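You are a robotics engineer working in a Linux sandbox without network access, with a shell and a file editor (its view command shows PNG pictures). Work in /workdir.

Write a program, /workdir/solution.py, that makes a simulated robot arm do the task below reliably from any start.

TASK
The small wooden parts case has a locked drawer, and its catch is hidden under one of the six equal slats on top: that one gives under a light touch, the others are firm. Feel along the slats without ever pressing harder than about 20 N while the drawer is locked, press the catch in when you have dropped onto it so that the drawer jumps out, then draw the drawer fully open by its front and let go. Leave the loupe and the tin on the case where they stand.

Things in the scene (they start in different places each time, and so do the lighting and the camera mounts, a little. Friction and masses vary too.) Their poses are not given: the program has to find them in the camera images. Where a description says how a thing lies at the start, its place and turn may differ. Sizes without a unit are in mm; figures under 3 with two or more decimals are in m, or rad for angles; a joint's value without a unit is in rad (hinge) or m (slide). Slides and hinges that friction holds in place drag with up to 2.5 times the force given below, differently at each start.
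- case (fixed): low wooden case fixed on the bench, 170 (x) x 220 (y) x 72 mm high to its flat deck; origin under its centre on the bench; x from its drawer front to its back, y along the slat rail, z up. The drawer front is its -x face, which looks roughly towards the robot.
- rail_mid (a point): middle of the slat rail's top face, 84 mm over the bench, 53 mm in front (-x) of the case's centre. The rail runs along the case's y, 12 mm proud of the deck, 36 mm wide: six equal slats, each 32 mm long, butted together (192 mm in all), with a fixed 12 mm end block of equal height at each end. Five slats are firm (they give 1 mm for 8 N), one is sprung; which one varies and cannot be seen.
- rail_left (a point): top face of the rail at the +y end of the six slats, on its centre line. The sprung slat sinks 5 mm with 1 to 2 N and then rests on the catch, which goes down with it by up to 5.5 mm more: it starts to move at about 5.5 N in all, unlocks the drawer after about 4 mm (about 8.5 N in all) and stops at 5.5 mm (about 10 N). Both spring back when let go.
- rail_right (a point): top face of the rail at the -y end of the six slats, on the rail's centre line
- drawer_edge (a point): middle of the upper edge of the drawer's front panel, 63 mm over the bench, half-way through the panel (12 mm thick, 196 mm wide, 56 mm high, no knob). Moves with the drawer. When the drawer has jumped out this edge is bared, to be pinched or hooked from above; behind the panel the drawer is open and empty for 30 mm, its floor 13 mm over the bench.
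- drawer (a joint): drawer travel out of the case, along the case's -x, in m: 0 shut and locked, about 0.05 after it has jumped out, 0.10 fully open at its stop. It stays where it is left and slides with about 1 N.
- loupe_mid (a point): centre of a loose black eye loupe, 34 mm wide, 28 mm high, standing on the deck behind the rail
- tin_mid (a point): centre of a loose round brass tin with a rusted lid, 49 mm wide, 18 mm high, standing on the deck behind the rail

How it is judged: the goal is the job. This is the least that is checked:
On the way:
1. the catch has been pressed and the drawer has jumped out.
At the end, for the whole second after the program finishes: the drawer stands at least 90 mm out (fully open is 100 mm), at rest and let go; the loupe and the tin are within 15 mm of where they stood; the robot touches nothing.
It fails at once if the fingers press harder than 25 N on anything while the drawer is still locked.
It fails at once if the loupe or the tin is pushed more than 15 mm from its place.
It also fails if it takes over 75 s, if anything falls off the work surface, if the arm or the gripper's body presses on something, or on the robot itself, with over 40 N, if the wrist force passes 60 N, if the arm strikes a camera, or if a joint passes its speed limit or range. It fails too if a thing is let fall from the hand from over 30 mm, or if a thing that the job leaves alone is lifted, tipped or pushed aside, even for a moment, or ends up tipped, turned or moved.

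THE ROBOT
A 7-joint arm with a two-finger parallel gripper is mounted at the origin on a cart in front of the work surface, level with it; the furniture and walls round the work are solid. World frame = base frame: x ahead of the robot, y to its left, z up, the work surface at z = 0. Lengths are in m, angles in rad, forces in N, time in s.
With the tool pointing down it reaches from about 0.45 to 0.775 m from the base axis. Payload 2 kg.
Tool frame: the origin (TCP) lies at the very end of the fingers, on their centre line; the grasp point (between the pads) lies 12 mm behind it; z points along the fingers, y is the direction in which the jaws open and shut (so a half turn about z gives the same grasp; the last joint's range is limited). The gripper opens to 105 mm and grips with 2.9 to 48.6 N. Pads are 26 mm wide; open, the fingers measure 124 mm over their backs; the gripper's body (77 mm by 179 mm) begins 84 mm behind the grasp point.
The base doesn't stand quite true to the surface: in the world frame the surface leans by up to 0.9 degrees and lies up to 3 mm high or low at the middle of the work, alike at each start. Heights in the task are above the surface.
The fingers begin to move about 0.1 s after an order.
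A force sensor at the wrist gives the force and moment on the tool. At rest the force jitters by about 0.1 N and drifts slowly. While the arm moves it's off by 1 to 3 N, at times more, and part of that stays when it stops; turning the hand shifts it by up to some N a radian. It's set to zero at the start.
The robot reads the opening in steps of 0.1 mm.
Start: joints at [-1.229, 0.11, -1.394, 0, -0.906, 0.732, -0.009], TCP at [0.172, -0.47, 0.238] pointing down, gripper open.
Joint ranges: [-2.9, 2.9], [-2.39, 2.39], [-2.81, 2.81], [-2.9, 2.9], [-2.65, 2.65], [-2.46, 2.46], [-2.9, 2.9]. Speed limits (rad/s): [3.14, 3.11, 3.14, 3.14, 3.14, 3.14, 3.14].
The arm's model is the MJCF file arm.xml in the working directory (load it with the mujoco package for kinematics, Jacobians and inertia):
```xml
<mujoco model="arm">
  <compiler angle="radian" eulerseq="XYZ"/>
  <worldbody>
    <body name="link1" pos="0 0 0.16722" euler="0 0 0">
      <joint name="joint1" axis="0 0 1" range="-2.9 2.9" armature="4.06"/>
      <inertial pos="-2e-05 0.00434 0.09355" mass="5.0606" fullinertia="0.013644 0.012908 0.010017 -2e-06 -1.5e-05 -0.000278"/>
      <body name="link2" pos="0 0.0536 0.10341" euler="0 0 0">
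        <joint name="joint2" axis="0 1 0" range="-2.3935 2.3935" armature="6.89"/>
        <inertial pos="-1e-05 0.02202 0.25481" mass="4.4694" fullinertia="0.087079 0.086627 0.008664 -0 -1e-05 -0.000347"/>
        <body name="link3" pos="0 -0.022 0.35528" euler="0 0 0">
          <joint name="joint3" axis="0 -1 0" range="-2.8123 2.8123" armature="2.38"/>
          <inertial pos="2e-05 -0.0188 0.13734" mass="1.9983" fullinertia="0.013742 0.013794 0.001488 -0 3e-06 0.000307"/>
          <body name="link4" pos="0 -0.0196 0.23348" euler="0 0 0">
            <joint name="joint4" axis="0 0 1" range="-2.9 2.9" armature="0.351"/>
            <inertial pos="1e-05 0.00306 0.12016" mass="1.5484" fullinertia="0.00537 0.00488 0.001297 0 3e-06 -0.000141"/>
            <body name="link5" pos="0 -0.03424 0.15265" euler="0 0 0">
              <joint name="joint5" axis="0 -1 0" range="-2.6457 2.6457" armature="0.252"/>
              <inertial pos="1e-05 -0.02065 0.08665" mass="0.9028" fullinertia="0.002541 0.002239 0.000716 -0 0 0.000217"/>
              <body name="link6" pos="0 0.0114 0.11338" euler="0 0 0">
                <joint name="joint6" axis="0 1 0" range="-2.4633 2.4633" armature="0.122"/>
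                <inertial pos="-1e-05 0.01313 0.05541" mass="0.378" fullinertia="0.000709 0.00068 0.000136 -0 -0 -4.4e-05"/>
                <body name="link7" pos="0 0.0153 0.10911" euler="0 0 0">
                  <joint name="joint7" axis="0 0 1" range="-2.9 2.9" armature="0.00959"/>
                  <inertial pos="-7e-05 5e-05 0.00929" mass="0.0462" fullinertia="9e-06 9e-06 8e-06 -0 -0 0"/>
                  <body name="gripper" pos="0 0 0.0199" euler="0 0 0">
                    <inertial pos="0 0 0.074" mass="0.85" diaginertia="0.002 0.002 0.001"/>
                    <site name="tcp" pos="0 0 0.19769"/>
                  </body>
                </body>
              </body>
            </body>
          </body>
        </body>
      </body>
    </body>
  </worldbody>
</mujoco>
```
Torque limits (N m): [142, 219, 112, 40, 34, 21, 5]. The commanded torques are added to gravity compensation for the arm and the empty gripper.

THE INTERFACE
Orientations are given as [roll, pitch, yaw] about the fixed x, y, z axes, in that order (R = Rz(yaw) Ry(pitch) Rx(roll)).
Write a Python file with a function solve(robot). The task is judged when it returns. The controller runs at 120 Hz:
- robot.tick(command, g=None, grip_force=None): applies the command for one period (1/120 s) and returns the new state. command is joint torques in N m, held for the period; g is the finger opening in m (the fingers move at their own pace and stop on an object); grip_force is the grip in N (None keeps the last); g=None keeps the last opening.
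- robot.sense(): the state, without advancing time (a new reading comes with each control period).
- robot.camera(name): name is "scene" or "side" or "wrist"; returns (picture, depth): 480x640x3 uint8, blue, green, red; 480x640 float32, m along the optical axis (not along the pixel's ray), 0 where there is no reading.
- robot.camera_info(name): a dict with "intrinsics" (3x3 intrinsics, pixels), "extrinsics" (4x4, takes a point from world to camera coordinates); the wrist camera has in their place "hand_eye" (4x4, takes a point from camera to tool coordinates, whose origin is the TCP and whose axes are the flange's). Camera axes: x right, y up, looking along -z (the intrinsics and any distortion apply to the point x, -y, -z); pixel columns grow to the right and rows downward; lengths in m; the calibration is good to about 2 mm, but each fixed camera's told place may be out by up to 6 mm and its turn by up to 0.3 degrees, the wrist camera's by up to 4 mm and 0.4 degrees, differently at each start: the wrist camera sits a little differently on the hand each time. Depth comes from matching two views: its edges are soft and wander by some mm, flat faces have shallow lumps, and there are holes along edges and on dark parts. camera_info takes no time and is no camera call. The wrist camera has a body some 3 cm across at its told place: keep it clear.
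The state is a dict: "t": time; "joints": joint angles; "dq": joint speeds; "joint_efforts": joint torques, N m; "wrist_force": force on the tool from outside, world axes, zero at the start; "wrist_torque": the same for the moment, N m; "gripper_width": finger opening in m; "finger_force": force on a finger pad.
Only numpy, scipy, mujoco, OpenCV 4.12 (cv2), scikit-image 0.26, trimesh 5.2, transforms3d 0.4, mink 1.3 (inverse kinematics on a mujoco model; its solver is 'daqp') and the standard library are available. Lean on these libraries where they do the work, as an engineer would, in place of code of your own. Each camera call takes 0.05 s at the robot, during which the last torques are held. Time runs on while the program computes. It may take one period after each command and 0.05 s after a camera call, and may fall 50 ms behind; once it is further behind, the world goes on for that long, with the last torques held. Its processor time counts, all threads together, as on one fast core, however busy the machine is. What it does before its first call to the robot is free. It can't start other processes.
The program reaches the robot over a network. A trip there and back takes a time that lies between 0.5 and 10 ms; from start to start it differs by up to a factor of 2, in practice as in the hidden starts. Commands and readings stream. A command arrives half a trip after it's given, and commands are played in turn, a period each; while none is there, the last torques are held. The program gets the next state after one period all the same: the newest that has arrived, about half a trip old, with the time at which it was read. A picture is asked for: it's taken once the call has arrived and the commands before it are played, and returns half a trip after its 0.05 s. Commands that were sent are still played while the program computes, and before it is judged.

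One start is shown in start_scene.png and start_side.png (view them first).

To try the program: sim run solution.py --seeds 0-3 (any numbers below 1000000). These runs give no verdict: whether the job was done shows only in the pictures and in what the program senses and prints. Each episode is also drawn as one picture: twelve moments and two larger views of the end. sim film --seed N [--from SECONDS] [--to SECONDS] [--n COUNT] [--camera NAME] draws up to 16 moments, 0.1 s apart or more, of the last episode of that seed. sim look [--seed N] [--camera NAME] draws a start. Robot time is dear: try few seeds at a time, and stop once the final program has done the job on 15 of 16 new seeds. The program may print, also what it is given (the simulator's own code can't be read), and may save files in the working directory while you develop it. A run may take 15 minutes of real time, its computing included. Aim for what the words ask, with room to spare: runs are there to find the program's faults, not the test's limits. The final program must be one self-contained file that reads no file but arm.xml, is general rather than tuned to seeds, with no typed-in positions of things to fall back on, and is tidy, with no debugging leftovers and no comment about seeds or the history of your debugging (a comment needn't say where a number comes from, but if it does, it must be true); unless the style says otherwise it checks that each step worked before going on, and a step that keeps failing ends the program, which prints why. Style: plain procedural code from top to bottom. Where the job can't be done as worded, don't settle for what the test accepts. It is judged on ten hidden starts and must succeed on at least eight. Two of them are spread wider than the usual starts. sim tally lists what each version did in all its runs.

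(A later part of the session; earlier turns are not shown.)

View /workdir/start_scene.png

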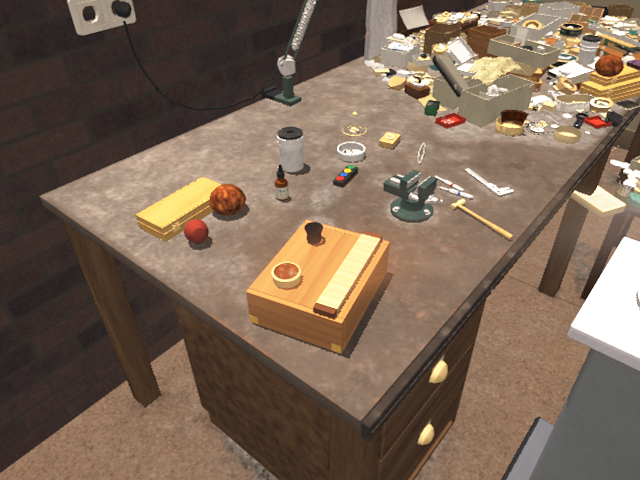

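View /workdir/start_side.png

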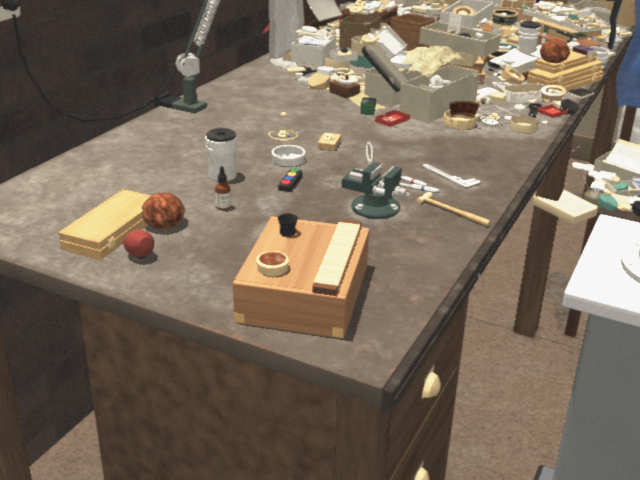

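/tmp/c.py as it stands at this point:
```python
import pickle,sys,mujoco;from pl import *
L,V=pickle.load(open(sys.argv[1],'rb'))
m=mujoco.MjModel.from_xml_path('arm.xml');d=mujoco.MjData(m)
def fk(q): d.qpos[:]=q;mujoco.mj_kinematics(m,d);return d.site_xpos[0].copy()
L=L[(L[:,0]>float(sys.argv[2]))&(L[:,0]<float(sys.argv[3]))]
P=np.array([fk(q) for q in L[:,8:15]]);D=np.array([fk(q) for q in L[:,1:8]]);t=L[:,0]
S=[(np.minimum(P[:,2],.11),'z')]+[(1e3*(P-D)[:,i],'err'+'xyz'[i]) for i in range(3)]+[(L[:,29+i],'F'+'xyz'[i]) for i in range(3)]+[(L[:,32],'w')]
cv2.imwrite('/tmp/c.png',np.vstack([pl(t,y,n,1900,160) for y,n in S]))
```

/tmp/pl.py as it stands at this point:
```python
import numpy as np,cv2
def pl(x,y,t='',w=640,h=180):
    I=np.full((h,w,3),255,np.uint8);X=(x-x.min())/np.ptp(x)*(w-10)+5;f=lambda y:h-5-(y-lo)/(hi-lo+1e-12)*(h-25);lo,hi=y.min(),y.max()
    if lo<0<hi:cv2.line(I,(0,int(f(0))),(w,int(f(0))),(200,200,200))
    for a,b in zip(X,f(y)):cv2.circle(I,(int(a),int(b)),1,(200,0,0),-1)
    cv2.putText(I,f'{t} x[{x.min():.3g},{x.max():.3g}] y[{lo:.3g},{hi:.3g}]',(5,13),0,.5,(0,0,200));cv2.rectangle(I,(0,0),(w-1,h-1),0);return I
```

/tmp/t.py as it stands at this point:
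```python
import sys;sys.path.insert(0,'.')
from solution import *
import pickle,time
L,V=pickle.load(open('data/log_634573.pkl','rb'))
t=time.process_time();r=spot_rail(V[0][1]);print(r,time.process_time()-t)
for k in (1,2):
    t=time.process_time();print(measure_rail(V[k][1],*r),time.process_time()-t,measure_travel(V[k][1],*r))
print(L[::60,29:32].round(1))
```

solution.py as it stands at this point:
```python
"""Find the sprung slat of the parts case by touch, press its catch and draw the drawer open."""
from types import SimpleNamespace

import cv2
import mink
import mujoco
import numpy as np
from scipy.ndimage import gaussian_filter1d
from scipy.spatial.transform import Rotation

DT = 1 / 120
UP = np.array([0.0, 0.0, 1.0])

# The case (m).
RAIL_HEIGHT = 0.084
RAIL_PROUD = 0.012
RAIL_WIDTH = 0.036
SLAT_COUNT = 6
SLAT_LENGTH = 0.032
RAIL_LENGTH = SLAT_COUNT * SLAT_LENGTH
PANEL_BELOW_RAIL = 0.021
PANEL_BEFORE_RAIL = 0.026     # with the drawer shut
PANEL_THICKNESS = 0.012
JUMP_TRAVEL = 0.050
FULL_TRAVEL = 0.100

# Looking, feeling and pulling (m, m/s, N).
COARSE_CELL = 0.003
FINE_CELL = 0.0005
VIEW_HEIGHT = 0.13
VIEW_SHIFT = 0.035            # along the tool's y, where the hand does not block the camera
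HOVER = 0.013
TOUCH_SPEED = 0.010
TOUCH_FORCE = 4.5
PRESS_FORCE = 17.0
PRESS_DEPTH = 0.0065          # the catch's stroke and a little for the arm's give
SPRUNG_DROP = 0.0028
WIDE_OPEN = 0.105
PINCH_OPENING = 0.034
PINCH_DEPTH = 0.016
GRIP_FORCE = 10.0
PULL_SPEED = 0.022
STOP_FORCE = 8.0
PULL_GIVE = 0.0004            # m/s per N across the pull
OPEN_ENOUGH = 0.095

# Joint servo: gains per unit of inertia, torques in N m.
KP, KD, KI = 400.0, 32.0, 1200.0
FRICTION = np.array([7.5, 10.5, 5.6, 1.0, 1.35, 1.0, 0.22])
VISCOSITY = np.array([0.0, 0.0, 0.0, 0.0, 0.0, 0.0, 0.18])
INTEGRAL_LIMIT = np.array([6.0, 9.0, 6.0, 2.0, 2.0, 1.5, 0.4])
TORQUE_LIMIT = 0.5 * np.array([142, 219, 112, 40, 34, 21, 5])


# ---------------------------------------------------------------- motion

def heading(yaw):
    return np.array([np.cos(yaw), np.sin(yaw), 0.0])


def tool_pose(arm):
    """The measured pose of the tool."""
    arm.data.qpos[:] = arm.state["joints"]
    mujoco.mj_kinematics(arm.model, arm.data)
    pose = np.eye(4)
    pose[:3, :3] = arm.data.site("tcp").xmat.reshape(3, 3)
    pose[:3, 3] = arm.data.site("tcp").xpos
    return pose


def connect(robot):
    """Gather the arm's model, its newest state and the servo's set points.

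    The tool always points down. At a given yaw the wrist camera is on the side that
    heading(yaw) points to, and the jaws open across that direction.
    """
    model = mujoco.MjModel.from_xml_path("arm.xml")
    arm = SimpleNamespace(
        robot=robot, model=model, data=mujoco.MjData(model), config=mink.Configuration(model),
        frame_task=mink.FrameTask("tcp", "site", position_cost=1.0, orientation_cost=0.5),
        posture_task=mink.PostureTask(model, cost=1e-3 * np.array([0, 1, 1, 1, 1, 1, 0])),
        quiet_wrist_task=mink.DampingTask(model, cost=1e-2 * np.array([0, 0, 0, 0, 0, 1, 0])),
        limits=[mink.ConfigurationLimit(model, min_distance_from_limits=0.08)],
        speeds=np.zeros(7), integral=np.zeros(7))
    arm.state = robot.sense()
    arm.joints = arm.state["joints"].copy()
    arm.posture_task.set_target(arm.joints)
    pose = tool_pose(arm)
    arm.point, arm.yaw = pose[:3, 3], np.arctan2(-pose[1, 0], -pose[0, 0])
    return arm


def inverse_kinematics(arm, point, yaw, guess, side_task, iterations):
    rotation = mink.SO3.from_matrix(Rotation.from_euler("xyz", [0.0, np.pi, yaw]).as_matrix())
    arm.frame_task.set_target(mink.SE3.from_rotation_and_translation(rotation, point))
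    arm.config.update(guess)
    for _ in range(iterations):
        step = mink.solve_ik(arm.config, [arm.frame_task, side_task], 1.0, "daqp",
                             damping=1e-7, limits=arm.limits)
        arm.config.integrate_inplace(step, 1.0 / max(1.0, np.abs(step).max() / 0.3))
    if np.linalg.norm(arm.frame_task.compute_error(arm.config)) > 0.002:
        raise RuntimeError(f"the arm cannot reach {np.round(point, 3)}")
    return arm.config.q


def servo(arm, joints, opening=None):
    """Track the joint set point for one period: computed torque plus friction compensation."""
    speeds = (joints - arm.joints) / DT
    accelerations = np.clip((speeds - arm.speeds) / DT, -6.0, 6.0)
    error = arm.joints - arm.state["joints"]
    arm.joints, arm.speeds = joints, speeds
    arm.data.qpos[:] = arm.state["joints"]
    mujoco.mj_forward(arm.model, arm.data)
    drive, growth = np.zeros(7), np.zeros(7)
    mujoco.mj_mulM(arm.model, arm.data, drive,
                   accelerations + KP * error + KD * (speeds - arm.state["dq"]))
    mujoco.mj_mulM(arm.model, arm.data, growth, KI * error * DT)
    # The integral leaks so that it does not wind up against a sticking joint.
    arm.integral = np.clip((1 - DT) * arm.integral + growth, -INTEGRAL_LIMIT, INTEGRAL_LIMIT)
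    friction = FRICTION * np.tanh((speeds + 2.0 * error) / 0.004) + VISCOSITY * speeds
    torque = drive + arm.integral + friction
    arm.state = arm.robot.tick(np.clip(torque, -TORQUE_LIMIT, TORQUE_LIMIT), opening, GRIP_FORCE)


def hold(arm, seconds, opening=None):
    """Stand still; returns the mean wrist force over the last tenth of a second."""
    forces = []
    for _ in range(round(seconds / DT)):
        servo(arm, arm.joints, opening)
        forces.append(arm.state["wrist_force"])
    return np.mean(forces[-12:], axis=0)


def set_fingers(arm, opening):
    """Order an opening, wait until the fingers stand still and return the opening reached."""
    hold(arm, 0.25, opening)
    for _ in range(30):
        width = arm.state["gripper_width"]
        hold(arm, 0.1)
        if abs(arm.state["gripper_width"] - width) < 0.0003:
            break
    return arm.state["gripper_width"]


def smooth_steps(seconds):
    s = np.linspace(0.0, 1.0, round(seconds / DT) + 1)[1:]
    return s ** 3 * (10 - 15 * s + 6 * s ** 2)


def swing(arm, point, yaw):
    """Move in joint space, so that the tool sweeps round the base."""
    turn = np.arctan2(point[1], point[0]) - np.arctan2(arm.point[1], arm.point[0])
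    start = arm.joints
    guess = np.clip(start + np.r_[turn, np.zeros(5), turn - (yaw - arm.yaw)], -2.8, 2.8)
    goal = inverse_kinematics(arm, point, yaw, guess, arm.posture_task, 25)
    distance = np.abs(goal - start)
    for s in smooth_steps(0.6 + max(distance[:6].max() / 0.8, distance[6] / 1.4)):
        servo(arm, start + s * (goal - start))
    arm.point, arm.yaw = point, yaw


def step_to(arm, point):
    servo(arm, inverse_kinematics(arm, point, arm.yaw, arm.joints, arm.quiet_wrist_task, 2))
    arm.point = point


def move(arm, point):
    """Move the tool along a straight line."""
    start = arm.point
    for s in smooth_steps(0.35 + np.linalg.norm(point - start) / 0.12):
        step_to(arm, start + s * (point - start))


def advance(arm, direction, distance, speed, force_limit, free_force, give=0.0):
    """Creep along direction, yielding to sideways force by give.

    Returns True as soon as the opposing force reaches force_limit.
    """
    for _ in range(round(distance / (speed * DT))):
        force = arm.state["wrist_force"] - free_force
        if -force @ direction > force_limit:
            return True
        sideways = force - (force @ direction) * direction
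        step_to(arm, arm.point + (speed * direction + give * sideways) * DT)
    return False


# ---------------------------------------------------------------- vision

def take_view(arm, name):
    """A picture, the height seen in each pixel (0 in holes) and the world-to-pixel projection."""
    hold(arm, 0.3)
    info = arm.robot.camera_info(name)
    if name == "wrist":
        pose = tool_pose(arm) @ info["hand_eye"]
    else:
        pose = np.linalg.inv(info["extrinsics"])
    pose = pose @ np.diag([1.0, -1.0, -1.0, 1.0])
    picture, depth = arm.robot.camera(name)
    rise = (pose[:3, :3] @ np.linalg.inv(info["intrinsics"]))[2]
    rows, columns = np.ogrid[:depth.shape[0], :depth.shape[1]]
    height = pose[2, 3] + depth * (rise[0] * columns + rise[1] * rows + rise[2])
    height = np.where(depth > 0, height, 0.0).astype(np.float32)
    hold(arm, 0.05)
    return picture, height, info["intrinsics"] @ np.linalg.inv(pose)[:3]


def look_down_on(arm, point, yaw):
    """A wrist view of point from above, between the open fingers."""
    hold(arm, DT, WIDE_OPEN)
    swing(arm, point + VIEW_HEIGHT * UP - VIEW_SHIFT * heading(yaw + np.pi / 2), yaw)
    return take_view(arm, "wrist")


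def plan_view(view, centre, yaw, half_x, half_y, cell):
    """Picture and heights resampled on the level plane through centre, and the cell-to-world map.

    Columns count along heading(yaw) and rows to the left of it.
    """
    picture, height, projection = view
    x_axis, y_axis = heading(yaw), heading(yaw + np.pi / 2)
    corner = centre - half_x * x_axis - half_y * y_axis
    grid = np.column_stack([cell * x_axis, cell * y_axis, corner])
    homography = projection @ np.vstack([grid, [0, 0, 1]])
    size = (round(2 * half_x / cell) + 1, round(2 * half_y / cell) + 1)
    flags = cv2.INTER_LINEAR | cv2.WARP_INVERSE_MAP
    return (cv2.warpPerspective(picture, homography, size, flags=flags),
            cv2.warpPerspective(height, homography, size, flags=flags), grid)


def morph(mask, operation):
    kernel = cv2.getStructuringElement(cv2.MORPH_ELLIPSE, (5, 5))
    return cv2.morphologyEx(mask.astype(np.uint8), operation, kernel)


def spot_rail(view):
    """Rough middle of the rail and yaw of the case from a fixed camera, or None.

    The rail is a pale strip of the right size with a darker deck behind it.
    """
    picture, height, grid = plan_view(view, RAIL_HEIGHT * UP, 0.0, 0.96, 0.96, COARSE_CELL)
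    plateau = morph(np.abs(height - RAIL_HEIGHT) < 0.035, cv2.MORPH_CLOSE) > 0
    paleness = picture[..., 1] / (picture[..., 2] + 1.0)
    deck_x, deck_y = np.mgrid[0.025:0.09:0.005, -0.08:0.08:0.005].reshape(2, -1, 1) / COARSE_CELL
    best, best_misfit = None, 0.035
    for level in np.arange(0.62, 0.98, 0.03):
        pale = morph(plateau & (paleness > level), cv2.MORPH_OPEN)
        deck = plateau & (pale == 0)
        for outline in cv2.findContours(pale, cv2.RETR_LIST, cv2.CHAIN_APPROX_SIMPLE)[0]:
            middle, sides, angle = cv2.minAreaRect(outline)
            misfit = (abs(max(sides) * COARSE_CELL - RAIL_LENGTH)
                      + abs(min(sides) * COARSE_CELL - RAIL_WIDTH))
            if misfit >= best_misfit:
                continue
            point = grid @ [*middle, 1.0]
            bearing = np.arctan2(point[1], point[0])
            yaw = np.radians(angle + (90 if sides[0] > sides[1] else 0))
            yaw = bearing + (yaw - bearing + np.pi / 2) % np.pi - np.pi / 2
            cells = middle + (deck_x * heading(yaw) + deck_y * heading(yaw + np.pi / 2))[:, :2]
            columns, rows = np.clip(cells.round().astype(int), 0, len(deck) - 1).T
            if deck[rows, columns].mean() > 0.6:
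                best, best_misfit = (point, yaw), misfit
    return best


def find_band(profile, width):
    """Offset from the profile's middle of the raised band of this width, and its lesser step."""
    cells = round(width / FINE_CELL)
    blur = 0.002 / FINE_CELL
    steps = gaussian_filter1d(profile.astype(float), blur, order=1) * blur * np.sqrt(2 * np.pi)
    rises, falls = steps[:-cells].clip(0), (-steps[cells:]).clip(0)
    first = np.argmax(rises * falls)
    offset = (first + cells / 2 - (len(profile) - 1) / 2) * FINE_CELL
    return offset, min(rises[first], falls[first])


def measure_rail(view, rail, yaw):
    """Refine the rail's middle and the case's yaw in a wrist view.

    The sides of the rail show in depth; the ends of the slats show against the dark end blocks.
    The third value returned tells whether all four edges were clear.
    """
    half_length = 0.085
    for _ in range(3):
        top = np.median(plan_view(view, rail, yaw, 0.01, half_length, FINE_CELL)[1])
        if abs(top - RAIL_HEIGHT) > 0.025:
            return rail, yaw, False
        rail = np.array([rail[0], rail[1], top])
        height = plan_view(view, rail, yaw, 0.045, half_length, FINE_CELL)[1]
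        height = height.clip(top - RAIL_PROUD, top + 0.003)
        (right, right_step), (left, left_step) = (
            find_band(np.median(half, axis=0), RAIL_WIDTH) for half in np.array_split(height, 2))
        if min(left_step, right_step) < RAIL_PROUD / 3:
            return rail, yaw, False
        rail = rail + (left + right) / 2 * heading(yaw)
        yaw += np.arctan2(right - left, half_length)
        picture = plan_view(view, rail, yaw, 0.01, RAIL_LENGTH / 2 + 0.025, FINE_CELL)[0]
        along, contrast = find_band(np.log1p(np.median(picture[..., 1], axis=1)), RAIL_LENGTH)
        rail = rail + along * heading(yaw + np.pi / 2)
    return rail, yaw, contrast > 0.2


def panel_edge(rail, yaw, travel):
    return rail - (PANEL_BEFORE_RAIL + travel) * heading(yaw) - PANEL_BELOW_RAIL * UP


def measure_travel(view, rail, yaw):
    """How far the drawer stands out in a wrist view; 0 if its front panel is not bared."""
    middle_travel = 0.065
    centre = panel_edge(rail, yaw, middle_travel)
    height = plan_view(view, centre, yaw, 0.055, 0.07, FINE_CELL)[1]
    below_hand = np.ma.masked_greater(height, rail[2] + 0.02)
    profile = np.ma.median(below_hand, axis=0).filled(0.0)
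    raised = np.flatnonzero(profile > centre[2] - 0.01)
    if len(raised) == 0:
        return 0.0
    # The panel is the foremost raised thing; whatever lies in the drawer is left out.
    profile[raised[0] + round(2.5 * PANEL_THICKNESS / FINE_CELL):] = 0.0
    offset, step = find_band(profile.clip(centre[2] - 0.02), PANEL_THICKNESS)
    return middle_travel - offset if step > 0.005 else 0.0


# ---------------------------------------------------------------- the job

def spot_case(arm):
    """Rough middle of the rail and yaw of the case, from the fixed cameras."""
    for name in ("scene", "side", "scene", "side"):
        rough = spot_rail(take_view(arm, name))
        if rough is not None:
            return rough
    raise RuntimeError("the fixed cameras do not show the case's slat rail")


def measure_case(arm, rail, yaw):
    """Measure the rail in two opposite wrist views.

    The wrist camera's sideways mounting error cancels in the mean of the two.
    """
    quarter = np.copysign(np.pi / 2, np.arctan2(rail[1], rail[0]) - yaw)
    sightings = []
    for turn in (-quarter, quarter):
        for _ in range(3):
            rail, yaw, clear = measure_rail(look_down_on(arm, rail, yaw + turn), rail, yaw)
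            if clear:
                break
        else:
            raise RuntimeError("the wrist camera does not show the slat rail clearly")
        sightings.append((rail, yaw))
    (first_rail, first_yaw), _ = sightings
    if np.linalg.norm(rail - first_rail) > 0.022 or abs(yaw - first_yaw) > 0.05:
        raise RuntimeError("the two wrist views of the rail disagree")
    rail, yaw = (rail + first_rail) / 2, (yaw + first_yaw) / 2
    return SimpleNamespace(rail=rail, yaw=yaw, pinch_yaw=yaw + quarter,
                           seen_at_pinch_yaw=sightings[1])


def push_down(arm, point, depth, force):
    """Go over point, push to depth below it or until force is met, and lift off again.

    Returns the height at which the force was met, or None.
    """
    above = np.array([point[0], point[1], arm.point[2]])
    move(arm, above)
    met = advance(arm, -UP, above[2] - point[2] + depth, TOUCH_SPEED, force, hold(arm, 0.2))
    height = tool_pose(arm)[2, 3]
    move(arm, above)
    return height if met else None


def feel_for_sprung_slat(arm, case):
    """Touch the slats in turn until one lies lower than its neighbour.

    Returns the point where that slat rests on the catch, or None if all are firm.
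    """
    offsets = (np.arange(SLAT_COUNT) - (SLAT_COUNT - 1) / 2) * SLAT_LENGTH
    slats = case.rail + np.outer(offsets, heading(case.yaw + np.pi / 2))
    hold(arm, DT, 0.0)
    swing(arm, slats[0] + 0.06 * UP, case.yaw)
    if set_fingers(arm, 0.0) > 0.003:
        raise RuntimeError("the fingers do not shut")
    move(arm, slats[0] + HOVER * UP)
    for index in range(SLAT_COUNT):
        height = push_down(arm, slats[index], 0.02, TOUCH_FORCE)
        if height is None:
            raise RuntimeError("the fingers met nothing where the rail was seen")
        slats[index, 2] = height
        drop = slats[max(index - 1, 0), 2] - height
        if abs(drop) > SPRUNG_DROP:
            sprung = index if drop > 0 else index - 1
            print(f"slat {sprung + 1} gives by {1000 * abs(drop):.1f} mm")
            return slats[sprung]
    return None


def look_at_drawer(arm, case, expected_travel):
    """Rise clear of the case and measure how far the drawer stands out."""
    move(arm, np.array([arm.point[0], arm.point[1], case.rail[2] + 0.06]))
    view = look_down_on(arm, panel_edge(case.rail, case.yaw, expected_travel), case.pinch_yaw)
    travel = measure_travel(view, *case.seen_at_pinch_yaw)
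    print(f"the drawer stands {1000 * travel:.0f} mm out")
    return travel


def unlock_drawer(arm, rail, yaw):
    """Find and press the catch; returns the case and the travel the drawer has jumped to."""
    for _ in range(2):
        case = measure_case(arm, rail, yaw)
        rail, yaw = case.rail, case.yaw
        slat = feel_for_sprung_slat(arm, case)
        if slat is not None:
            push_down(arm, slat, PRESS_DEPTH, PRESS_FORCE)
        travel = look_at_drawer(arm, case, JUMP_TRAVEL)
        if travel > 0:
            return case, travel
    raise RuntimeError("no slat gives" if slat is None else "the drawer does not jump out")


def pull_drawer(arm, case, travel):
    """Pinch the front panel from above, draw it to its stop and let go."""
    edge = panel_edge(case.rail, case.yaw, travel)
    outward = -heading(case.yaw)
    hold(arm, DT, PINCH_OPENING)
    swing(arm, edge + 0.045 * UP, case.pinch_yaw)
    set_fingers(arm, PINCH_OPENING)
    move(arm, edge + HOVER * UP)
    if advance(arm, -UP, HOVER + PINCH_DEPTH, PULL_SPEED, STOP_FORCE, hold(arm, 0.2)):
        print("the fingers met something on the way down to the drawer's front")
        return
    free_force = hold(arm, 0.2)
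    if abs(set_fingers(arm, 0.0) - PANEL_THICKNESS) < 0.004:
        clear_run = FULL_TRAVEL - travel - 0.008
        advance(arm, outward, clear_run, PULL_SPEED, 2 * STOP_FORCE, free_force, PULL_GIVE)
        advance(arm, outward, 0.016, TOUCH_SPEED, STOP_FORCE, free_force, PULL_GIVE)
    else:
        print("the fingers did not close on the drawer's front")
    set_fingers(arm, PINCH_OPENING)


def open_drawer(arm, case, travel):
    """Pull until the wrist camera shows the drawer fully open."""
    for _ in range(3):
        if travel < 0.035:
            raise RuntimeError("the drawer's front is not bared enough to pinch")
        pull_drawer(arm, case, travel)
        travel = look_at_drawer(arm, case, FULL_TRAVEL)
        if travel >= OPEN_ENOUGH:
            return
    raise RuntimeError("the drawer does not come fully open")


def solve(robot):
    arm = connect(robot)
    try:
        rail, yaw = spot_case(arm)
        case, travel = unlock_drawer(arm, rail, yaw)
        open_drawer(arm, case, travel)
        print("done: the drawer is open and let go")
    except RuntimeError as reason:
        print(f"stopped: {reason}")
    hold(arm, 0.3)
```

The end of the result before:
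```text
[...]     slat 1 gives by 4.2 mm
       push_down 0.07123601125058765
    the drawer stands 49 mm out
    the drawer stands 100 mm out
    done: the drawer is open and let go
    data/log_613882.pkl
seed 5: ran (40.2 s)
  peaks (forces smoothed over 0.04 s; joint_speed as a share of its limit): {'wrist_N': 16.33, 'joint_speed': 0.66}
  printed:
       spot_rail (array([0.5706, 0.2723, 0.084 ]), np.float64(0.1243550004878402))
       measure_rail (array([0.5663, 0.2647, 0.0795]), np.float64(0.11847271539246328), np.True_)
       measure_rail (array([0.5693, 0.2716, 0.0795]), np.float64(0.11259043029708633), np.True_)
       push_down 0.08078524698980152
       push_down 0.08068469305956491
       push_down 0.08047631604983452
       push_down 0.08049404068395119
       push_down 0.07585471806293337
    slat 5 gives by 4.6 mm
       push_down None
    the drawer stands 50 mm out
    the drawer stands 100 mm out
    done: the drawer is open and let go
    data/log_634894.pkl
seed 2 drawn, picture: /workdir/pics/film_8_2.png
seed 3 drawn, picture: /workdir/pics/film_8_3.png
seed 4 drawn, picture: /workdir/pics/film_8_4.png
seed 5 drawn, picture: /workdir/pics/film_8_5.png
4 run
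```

```bash
cd /workdir; python /tmp/c.py data/log_609552.pkl 8 45; cat > /tmp/f.py <<'E'
import pickle,sys,mujoco;from pl import *
m=mujoco.MjModel.from_xml_path('arm.xml');d=mujoco.MjData(m)
def fk(q): d.qpos[:]=q;mujoco.mj_kinematics(m,d);return d.site_xpos[0].copy()
R=[]
for f in sys.argv[1:]:
    L,V=pickle.load(open(f,'rb'));print(np.unique(np.round(np.diff(L[:,0])*120),return_counts=True),np.abs(L[:,8:15]).max(0).round(2))
    z=np.array([fk(q)[2] for q in L[:,8:15]]);k=(L[:,32]<.002)&(z<.084)
    R.append(pl(-z[k]*1e3,L[k,31],f,900,250))
cv2.imwrite('/tmp/p.png',np.vstack(R))
E
python /tmp/f.py data/log_{593628,609552,613882,634894}.pkl
```

View /tmp/p.png

View /tmp/c.png

View /workdir/pics/film_8_3.png

```text
(array([1., 7., 8.]), array([4320,    3,    2])) [1.23 0.59 1.65 0.   0.91 0.94 2.09]
(array([1., 7., 8.]), array([5022,    3,    2])) [1.23 0.4  1.9  0.   0.91 0.79 2.02]
(array([1., 7., 8.]), array([3783,    4,    1])) [1.23 0.44 1.74 0.   0.91 0.84 2.23]
(array([1., 7., 8.]), array([4629,    3,    2])) [1.23 0.58 1.72 0.   0.91 0.91 1.9 ]
```

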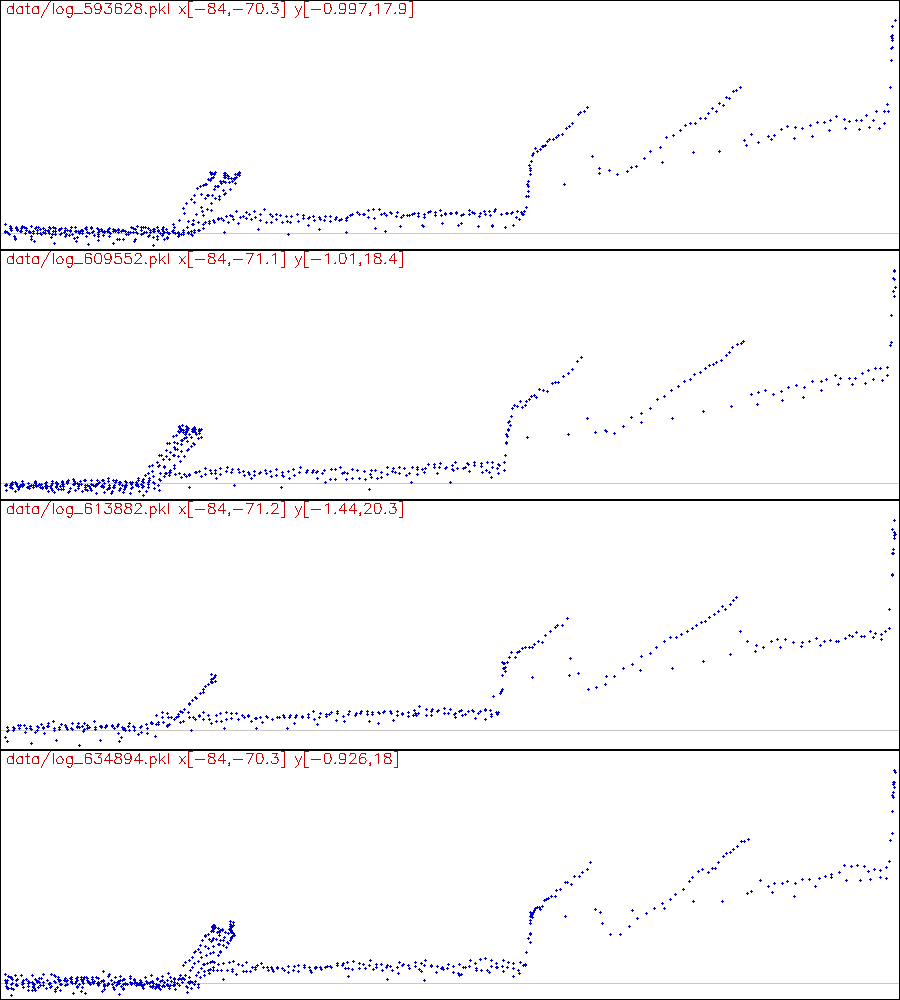

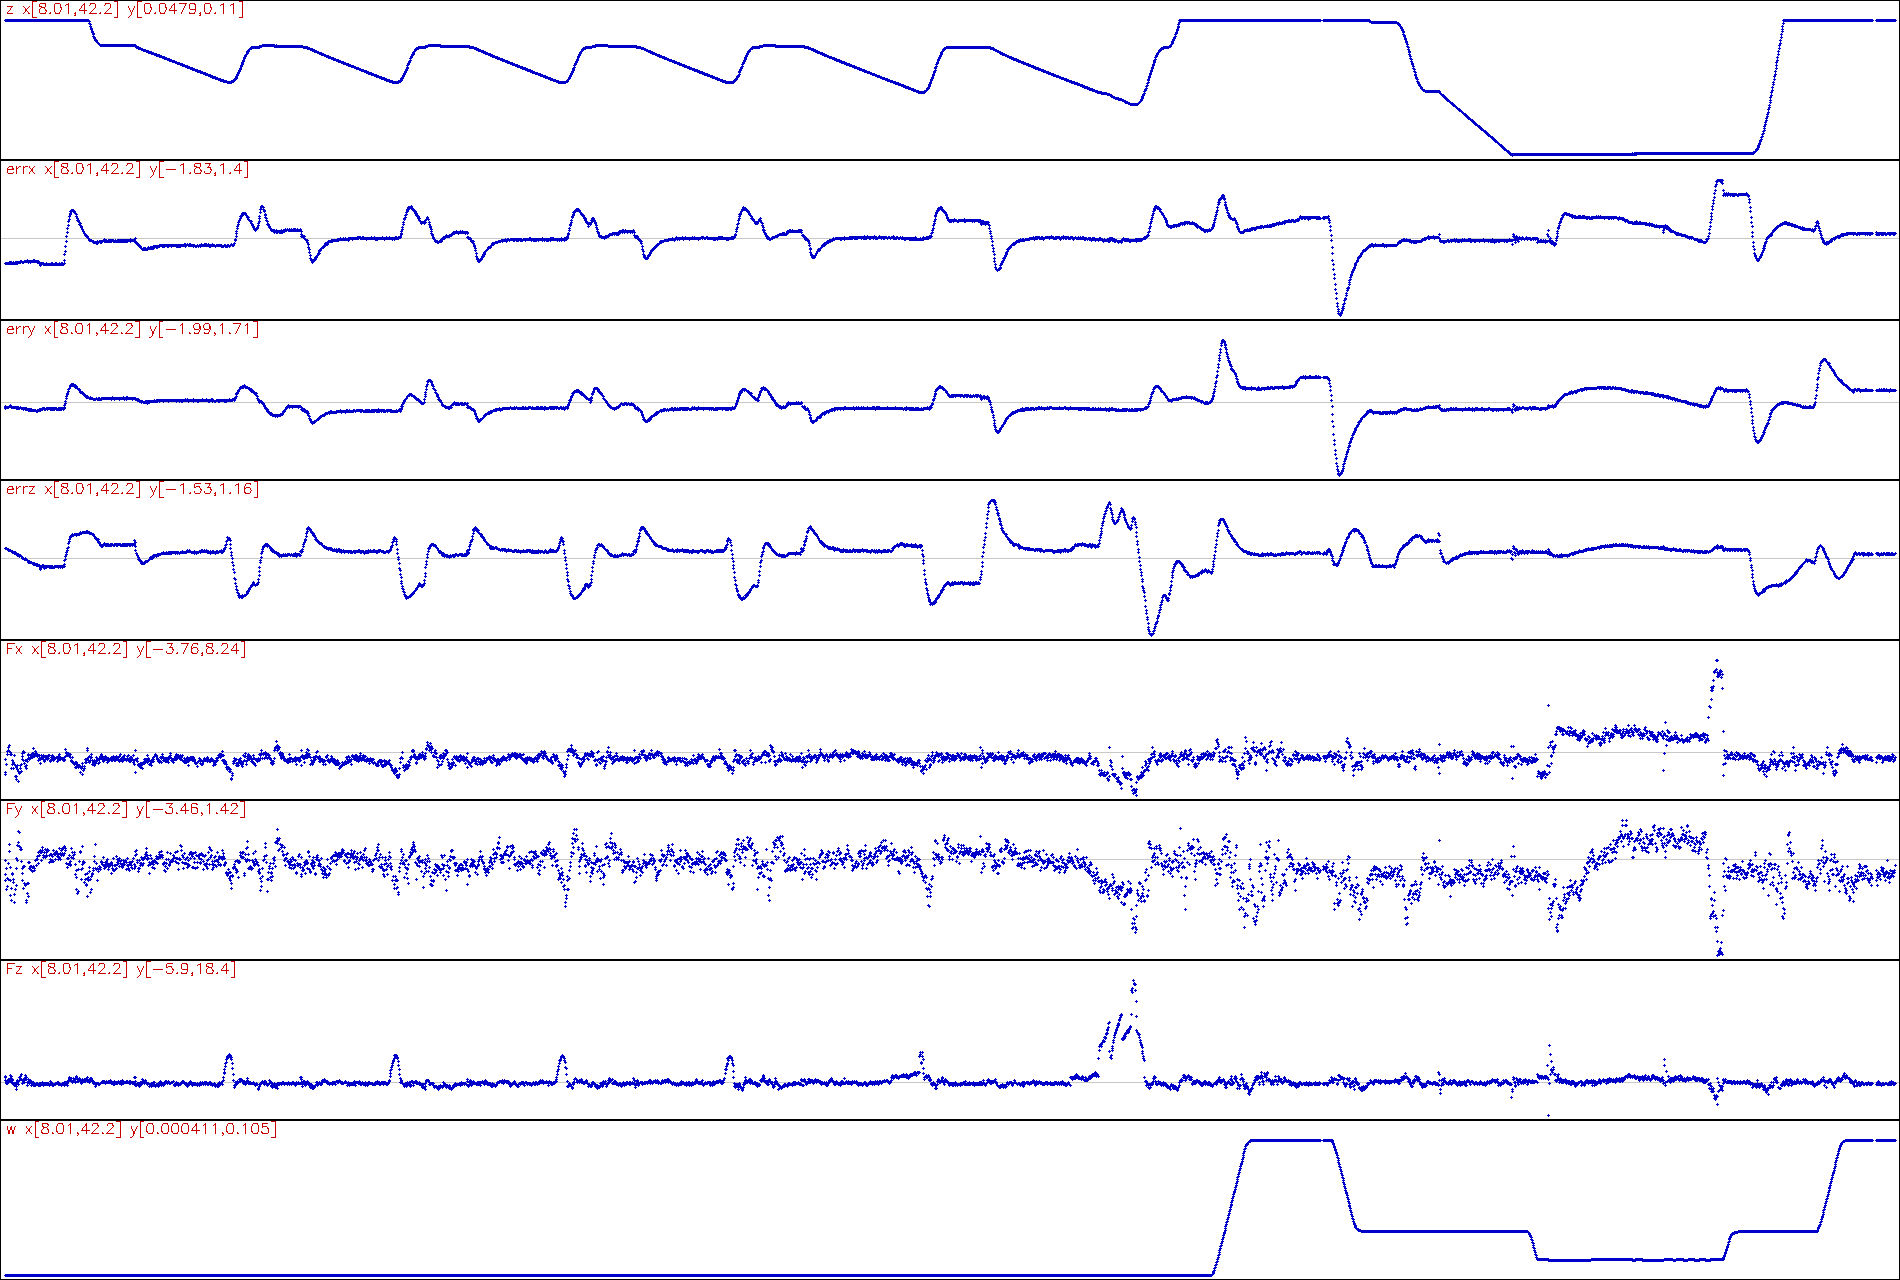

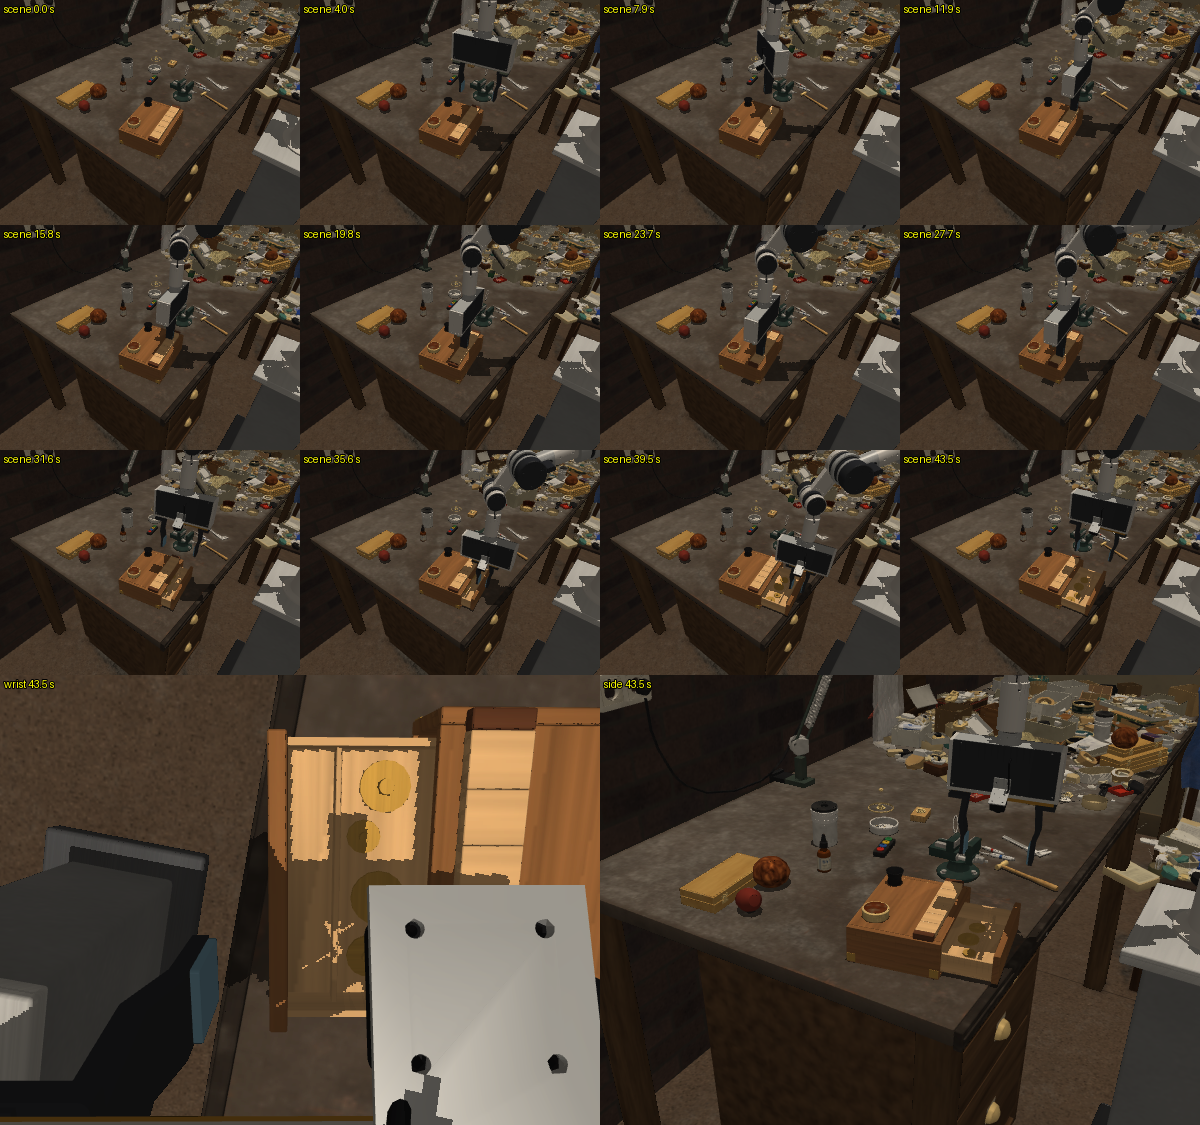

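```bash
cd /workdir; sed -i 's/^PRESS_DEPTH = .*/PRESS_DEPTH = 0.0054          # past the point where the catch unlocks, short of its stop/; s/^PRESS_FORCE = 17.0/PRESS_FORCE = 16.5/' solution.py
cat > /tmp/t.py <<'E'
import sys;sys.path.insert(0,'.')
import solution as S, numpy as np, pickle,glob
rng=np.random.default_rng(0)
for f in sorted(glob.glob('data/log*')):
    L,V=pickle.load(open(f,'rb'));r0=S.spot_rail(V[0][1]);m0=S.measure_rail(V[1][1],*r0);E=[];F=[];miss=[]
    for k in range(40):
        g=rng.uniform(.4,1.3)*rng.uniform(.9,1.1,3)
        lit=lambda v:(np.clip(v[0]*g,0,255).astype(np.uint8),)+v[1:]
        r=S.spot_rail(lit(V[0][1]))
        if r is None: miss.append(g.round(2))
        else: E.append([np.linalg.norm(r[0]-r0[0]),abs(r[1]-r0[1])])
        m=S.measure_rail(lit(V[1][1]),m0[0]+np.r_[rng.uniform(-.02,.02,2),0],m0[1]+rng.uniform(-.08,.08))
        F.append([np.linalg.norm(m[0]-m0[0]),abs(m[1]-m0[1]),not m[2]])
    F=np.array(F);print(f,miss,np.max(E,0).round(4),F[F[:,2]==0].max(0).round(4),F[:,2].sum(),(F[:,0]>.002).sum())
class R:
    def sense(s): return {'joints':np.array([-1.229,.11,-1.394,0,-.906,.732,-.009])}
def sv(a,j,o=None): a.v=max(a.v,np.abs(j-a.joints).max()*120);a.joints=j
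S.servo=sv;U=S.UP;h=S.heading
for r in (.45,.55,.7,.75):
  for d in (-1.1,-.6,0.01,.6,1.1):
    a=S.connect(R());a.v=0;rail=r*h(.5)+.082*U;y=.5+d;q=np.copysign(np.pi/2,-d)
    lk=lambda p,w:S.swing(a,p+.13*U-.035*h(w+np.pi/2),w)
    try:
        lk(rail,y-q);lk(rail,y+q);e=.08*h(y+np.pi/2);S.swing(a,rail-e+.06*U,y);S.move(a,rail-e);S.move(a,rail+e);S.move(a,rail+e+.06*U)
        p=S.panel_edge(rail,y,.05);lk(p,y+q);S.swing(a,p+.045*U,y+q);S.move(a,p);p=S.panel_edge(rail,y,.1);S.move(a,p);lk(p,y+q);print(r,d,'ok',round(a.v,2))
    except RuntimeError as x: print(r,d,x)
E
python /tmp/t.py
```

```text
data/log_593628.pkl [] [0.0013 0.0086] [0.0004 0.0074 0.    ] 2.0 2
data/log_609552.pkl [] [0.0007 0.0092] [0.0003 0.0088 0.    ] 4.0 4
data/log_613882.pkl [array([1.21, 1.26, 1.11]), array([0.65, 0.73, 0.61]), array([1.04, 1.2 , 1.13]), array([1.32, 1.36, 1.37]), array([1.18, 1.3 , 1.13]), array([1.17, 1.26, 1.25]), array([1.21, 1.18, 1.14]), array([0.4 , 0.45, 0.39])] [0.0043 0.0078] [0.0005 0.0063 0.    ] 1.0 1
data/log_634573.pkl [array([1.31, 1.37, 1.22]), array([1.3 , 1.31, 1.12]), array([1.15, 1.31, 1.13]), array([1.35, 1.31, 1.21])] [0.001  0.0133] [0.0005 0.0079 0.    ] 5.0 5
data/log_634894.pkl [array([1.1 , 1.24, 1.12]), array([1.13, 1.21, 1.24]), array([1.14, 1.16, 1.26]), array([0.9 , 0.93, 0.84]), array([1.23, 1.22, 1.08]), array([1.18, 1.16, 1.21]), array([1.01, 1.09, 0.99]), array([0.98, 1.13, 1.  ]), array([0.98, 1.  , 0.9 ]), array([0.84, 0.93, 0.84]), array([0.38, 0.44, 0.4 ]), array([1.27, 1.18, 1.08]), array([0.82, 0.85, 0.71])] [0.0015 0.0095] [0.0004 0.0049 0.    ] 2.0 2
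0.45 -1.1 ok 2.09
0.45 -0.6 ok 2.08
0.45 0.01 ok 2.07
0.45 0.6 ok 2.06
0.45 1.1 ok 2.05
0.55 -1.1 ok 2.09
0.55 -0.6 ok 2.08
0.55 0.01 ok 2.07
0.55 0.6 ok 2.06
0.55 1.1 ok 2.05
0.7 -1.1 ok 5.46
0.7 -0.6 ok 2.08
0.7 0.01 ok 2.07
0.7 0.6 ok 2.07
0.7 1.1 ok 2.06
0.75 -1.1 the arm cannot reach [0.688 0.404 0.082]
0.75 -0.6 ok 3.35
0.75 0.01 the arm cannot reach [0.689 0.377 0.212]
0.75 0.6 ok 2.06
0.75 1.1 the arm cannot reach [0.738 0.362 0.142]
```

```bash
cd /workdir; cat > /tmp/e.py <<'E'
s=open('solution.py').read()
def r(a,b):
    global s
    assert s.count(a)==1,a
    s=s.replace(a,b)
r('''    paleness = picture[..., 1] / (picture[..., 2] + 1.0)
''','''    # Red is left out: both woods saturate it in bright light.
    paleness = cv2.addWeighted(picture[..., 0], 0.5, picture[..., 1], 0.5, 0.0)
''')
r("np.arange(0.62, 0.98, 0.03)","np.geomspace(50, 240, 21).astype(np.uint8)")
r('''    hold(arm, DT, 0.0)
''','''    # Working towards the base keeps the arm away from full stretch.
    if np.linalg.norm(slats[0]) < np.linalg.norm(slats[-1]):
        slats = slats[::-1]
    hold(arm, DT, 0.0)
''')
r("[0, 1, 1, 1, 1, 1, 0]","[0, 1, 1, 1, 1, 0.5, 0]")
open('solution.py','w').write(s)
E
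python /tmp/e.py; sed -i 's/e=.08\*h(y+np.pi\/2);/e=.08*h(y+np.pi\/2)*np.sign(d);/' /tmp/t.py; cat >> /tmp/t.py <<'E'
import time
for k in range(3):
  t=time.process_time();S.spot_rail(V[0][1]);print(time.process_time()-t)
for f in glob.glob('data/cap*'):
    D=pickle.load(open(f,'rb'))
    class R2(R):
        def camera_info(s,n): return D[n][0]
        def camera(s,n): return D[n][1:]
    a=S.connect(R2());a.v=0;print([S.spot_rail(S.take_view(a,n)) for n in('scene','side')])
E
python /tmp/t.py
```

```text
data/log_593628.pkl [] [0.0014 0.0085] [0.0004 0.005  0.    ] 2.0 2
data/log_609552.pkl [] [0.0004 0.0042] [0.0003 0.0071 0.    ] 4.0 4
data/log_613882.pkl [] [0.0007 0.0092] [0.0004 0.0055 0.    ] 1.0 1
data/log_634573.pkl [] [0.0009 0.0123] [0.0005 0.0082 0.    ] 5.0 5
data/log_634894.pkl [] [0.0003 0.0072] [0.0004 0.0054 0.    ] 1.0 1
0.45 -1.1 ok 2.09
0.45 -0.6 ok 2.08
0.45 0.01 ok 2.07
0.45 0.6 ok 2.06
0.45 1.1 ok 2.05
0.55 -1.1 ok 2.09
0.55 -0.6 ok 2.08
0.55 0.01 ok 2.07
0.55 0.6 ok 2.06
0.55 1.1 ok 2.05
0.7 -1.1 ok 2.08
0.7 -0.6 ok 2.08
0.7 0.01 ok 2.07
0.7 0.6 ok 2.07
0.7 1.1 ok 2.06
0.75 -1.1 the arm cannot reach [0.703 0.426 0.142]
0.75 -0.6 ok 2.08
0.75 0.01 ok 2.07
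0.75 0.6 ok 2.06
0.75 1.1 the arm cannot reach [0.738 0.362 0.142]
0.03100227999999916
0.03124655000000054
0.030760689999999258
Traceback (most recent call last):
  File "/tmp/t.py", line 35, in <module>
    a=S.connect(R2());a.v=0;print([S.spot_rail(S.take_view(a,n)) for n in('scene','side')])
                                               ~~~~~~~~~~~^^^^^
  File "/workdir/solution.py", line 192, in take_view
    hold(arm, 0.3)
    ~~~~^^^^^^^^^^
  File "/workdir/solution.py", line 130, in hold
    forces.append(arm.state["wrist_force"])
                  ~~~~~~~~~^^^^^^^^^^^^^^^
KeyError: 'wrist_force'
```

```bash
cd /workdir; python - <<'E'
s=open('solution.py').read()
a="        top = np.median(plan_view(view, rail, yaw, 0.01, half_length, FINE_CELL)[1])\n"
assert a in s
s=s.replace(a,"        section = np.median(plan_view(view, rail, yaw, 0.02, half_length, FINE_CELL)[1], axis=0)\n        top = np.percentile(section, 80)\n")
open('solution.py','w').write(s)
E
sed -i "s/return {'joints'/return {'wrist_force':np.zeros(3),'joints'/" /tmp/t.py; python /tmp/t.py | grep -v ' ok ' && sim run solution.py --seeds 100-103
```

```text
data/log_593628.pkl [] [0.0014 0.0085] [0.0003 0.0072 0.    ] 0.0 0
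data/log_609552.pkl [] [0.0004 0.0042] [0.0003 0.0064 0.    ] 0.0 0
data/log_613882.pkl [] [0.0007 0.0092] [0.0004 0.0055 0.    ] 0.0 0
data/log_634573.pkl [] [0.0009 0.0123] [0.0005 0.0082 0.    ] 0.0 0
data/log_634894.pkl [] [0.0003 0.0072] [0.0004 0.0054 0.    ] 0.0 0
0.75 -1.1 the arm cannot reach [0.703 0.426 0.142]
0.75 1.1 the arm cannot reach [0.738 0.362 0.142]
0.02921543999999976
0.028406520000000768
0.029077499999999645
[(array([0.57937408, 0.27110971, 0.084     ]), np.float64(-0.06114817599903688)), (array([0.58891571, 0.27603818, 0.084     ]), np.float64(-0.0651252076129063))]
[(array([0.48675018, 0.32175018, 0.084     ]), np.float64(0.7853981633974483)), (array([0.48375009, 0.31875009, 0.084     ]), np.float64(0.7853981633974483))]
seed 100: ran (41.24 s)
  peaks (forces smoothed over 0.04 s; joint_speed as a share of its limit): {'wrist_N': 11.25, 'joint_speed': 0.66}
  printed:
    slat 5 gives by 4.2 mm
    the drawer stands 51 mm out
    the drawer stands 100 mm out
    done: the drawer is open and let go
seed 101: ran (42.78 s)
  peaks (forces smoothed over 0.04 s; joint_speed as a share of its limit): {'wrist_N': 11.44, 'joint_speed': 0.66}
  printed:
    slat 5 gives by 4.2 mm
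    the drawer stands 50 mm out
    the drawer stands 100 mm out
    done: the drawer is open and let go
seed 102: ran (32.07 s)
  peaks (forces smoothed over 0.04 s; joint_speed as a share of its limit): {'wrist_N': 11.5, 'joint_speed': 0.66}
  printed:
    slat 2 gives by 4.2 mm
    the drawer stands 50 mm out
    the drawer stands 100 mm out
    done: the drawer is open and let go
seed 103: ran (43.56 s)
  peaks (forces smoothed over 0.04 s; joint_speed as a share of its limit): {'wrist_N': 11.59, 'joint_speed': 0.66}
  printed:
    slat 6 gives by 4.3 mm
    the drawer stands 50 mm out
    the drawer stands 100 mm out
    done: the drawer is open and let go
seed 100 drawn, picture: /workdir/pics/film_12_100.png
seed 101 drawn, picture: /workdir/pics/film_12_101.png
seed 102 drawn, picture: /workdir/pics/film_12_102.png
seed 103 drawn, picture: /workdir/pics/film_12_103.png
4 run
```

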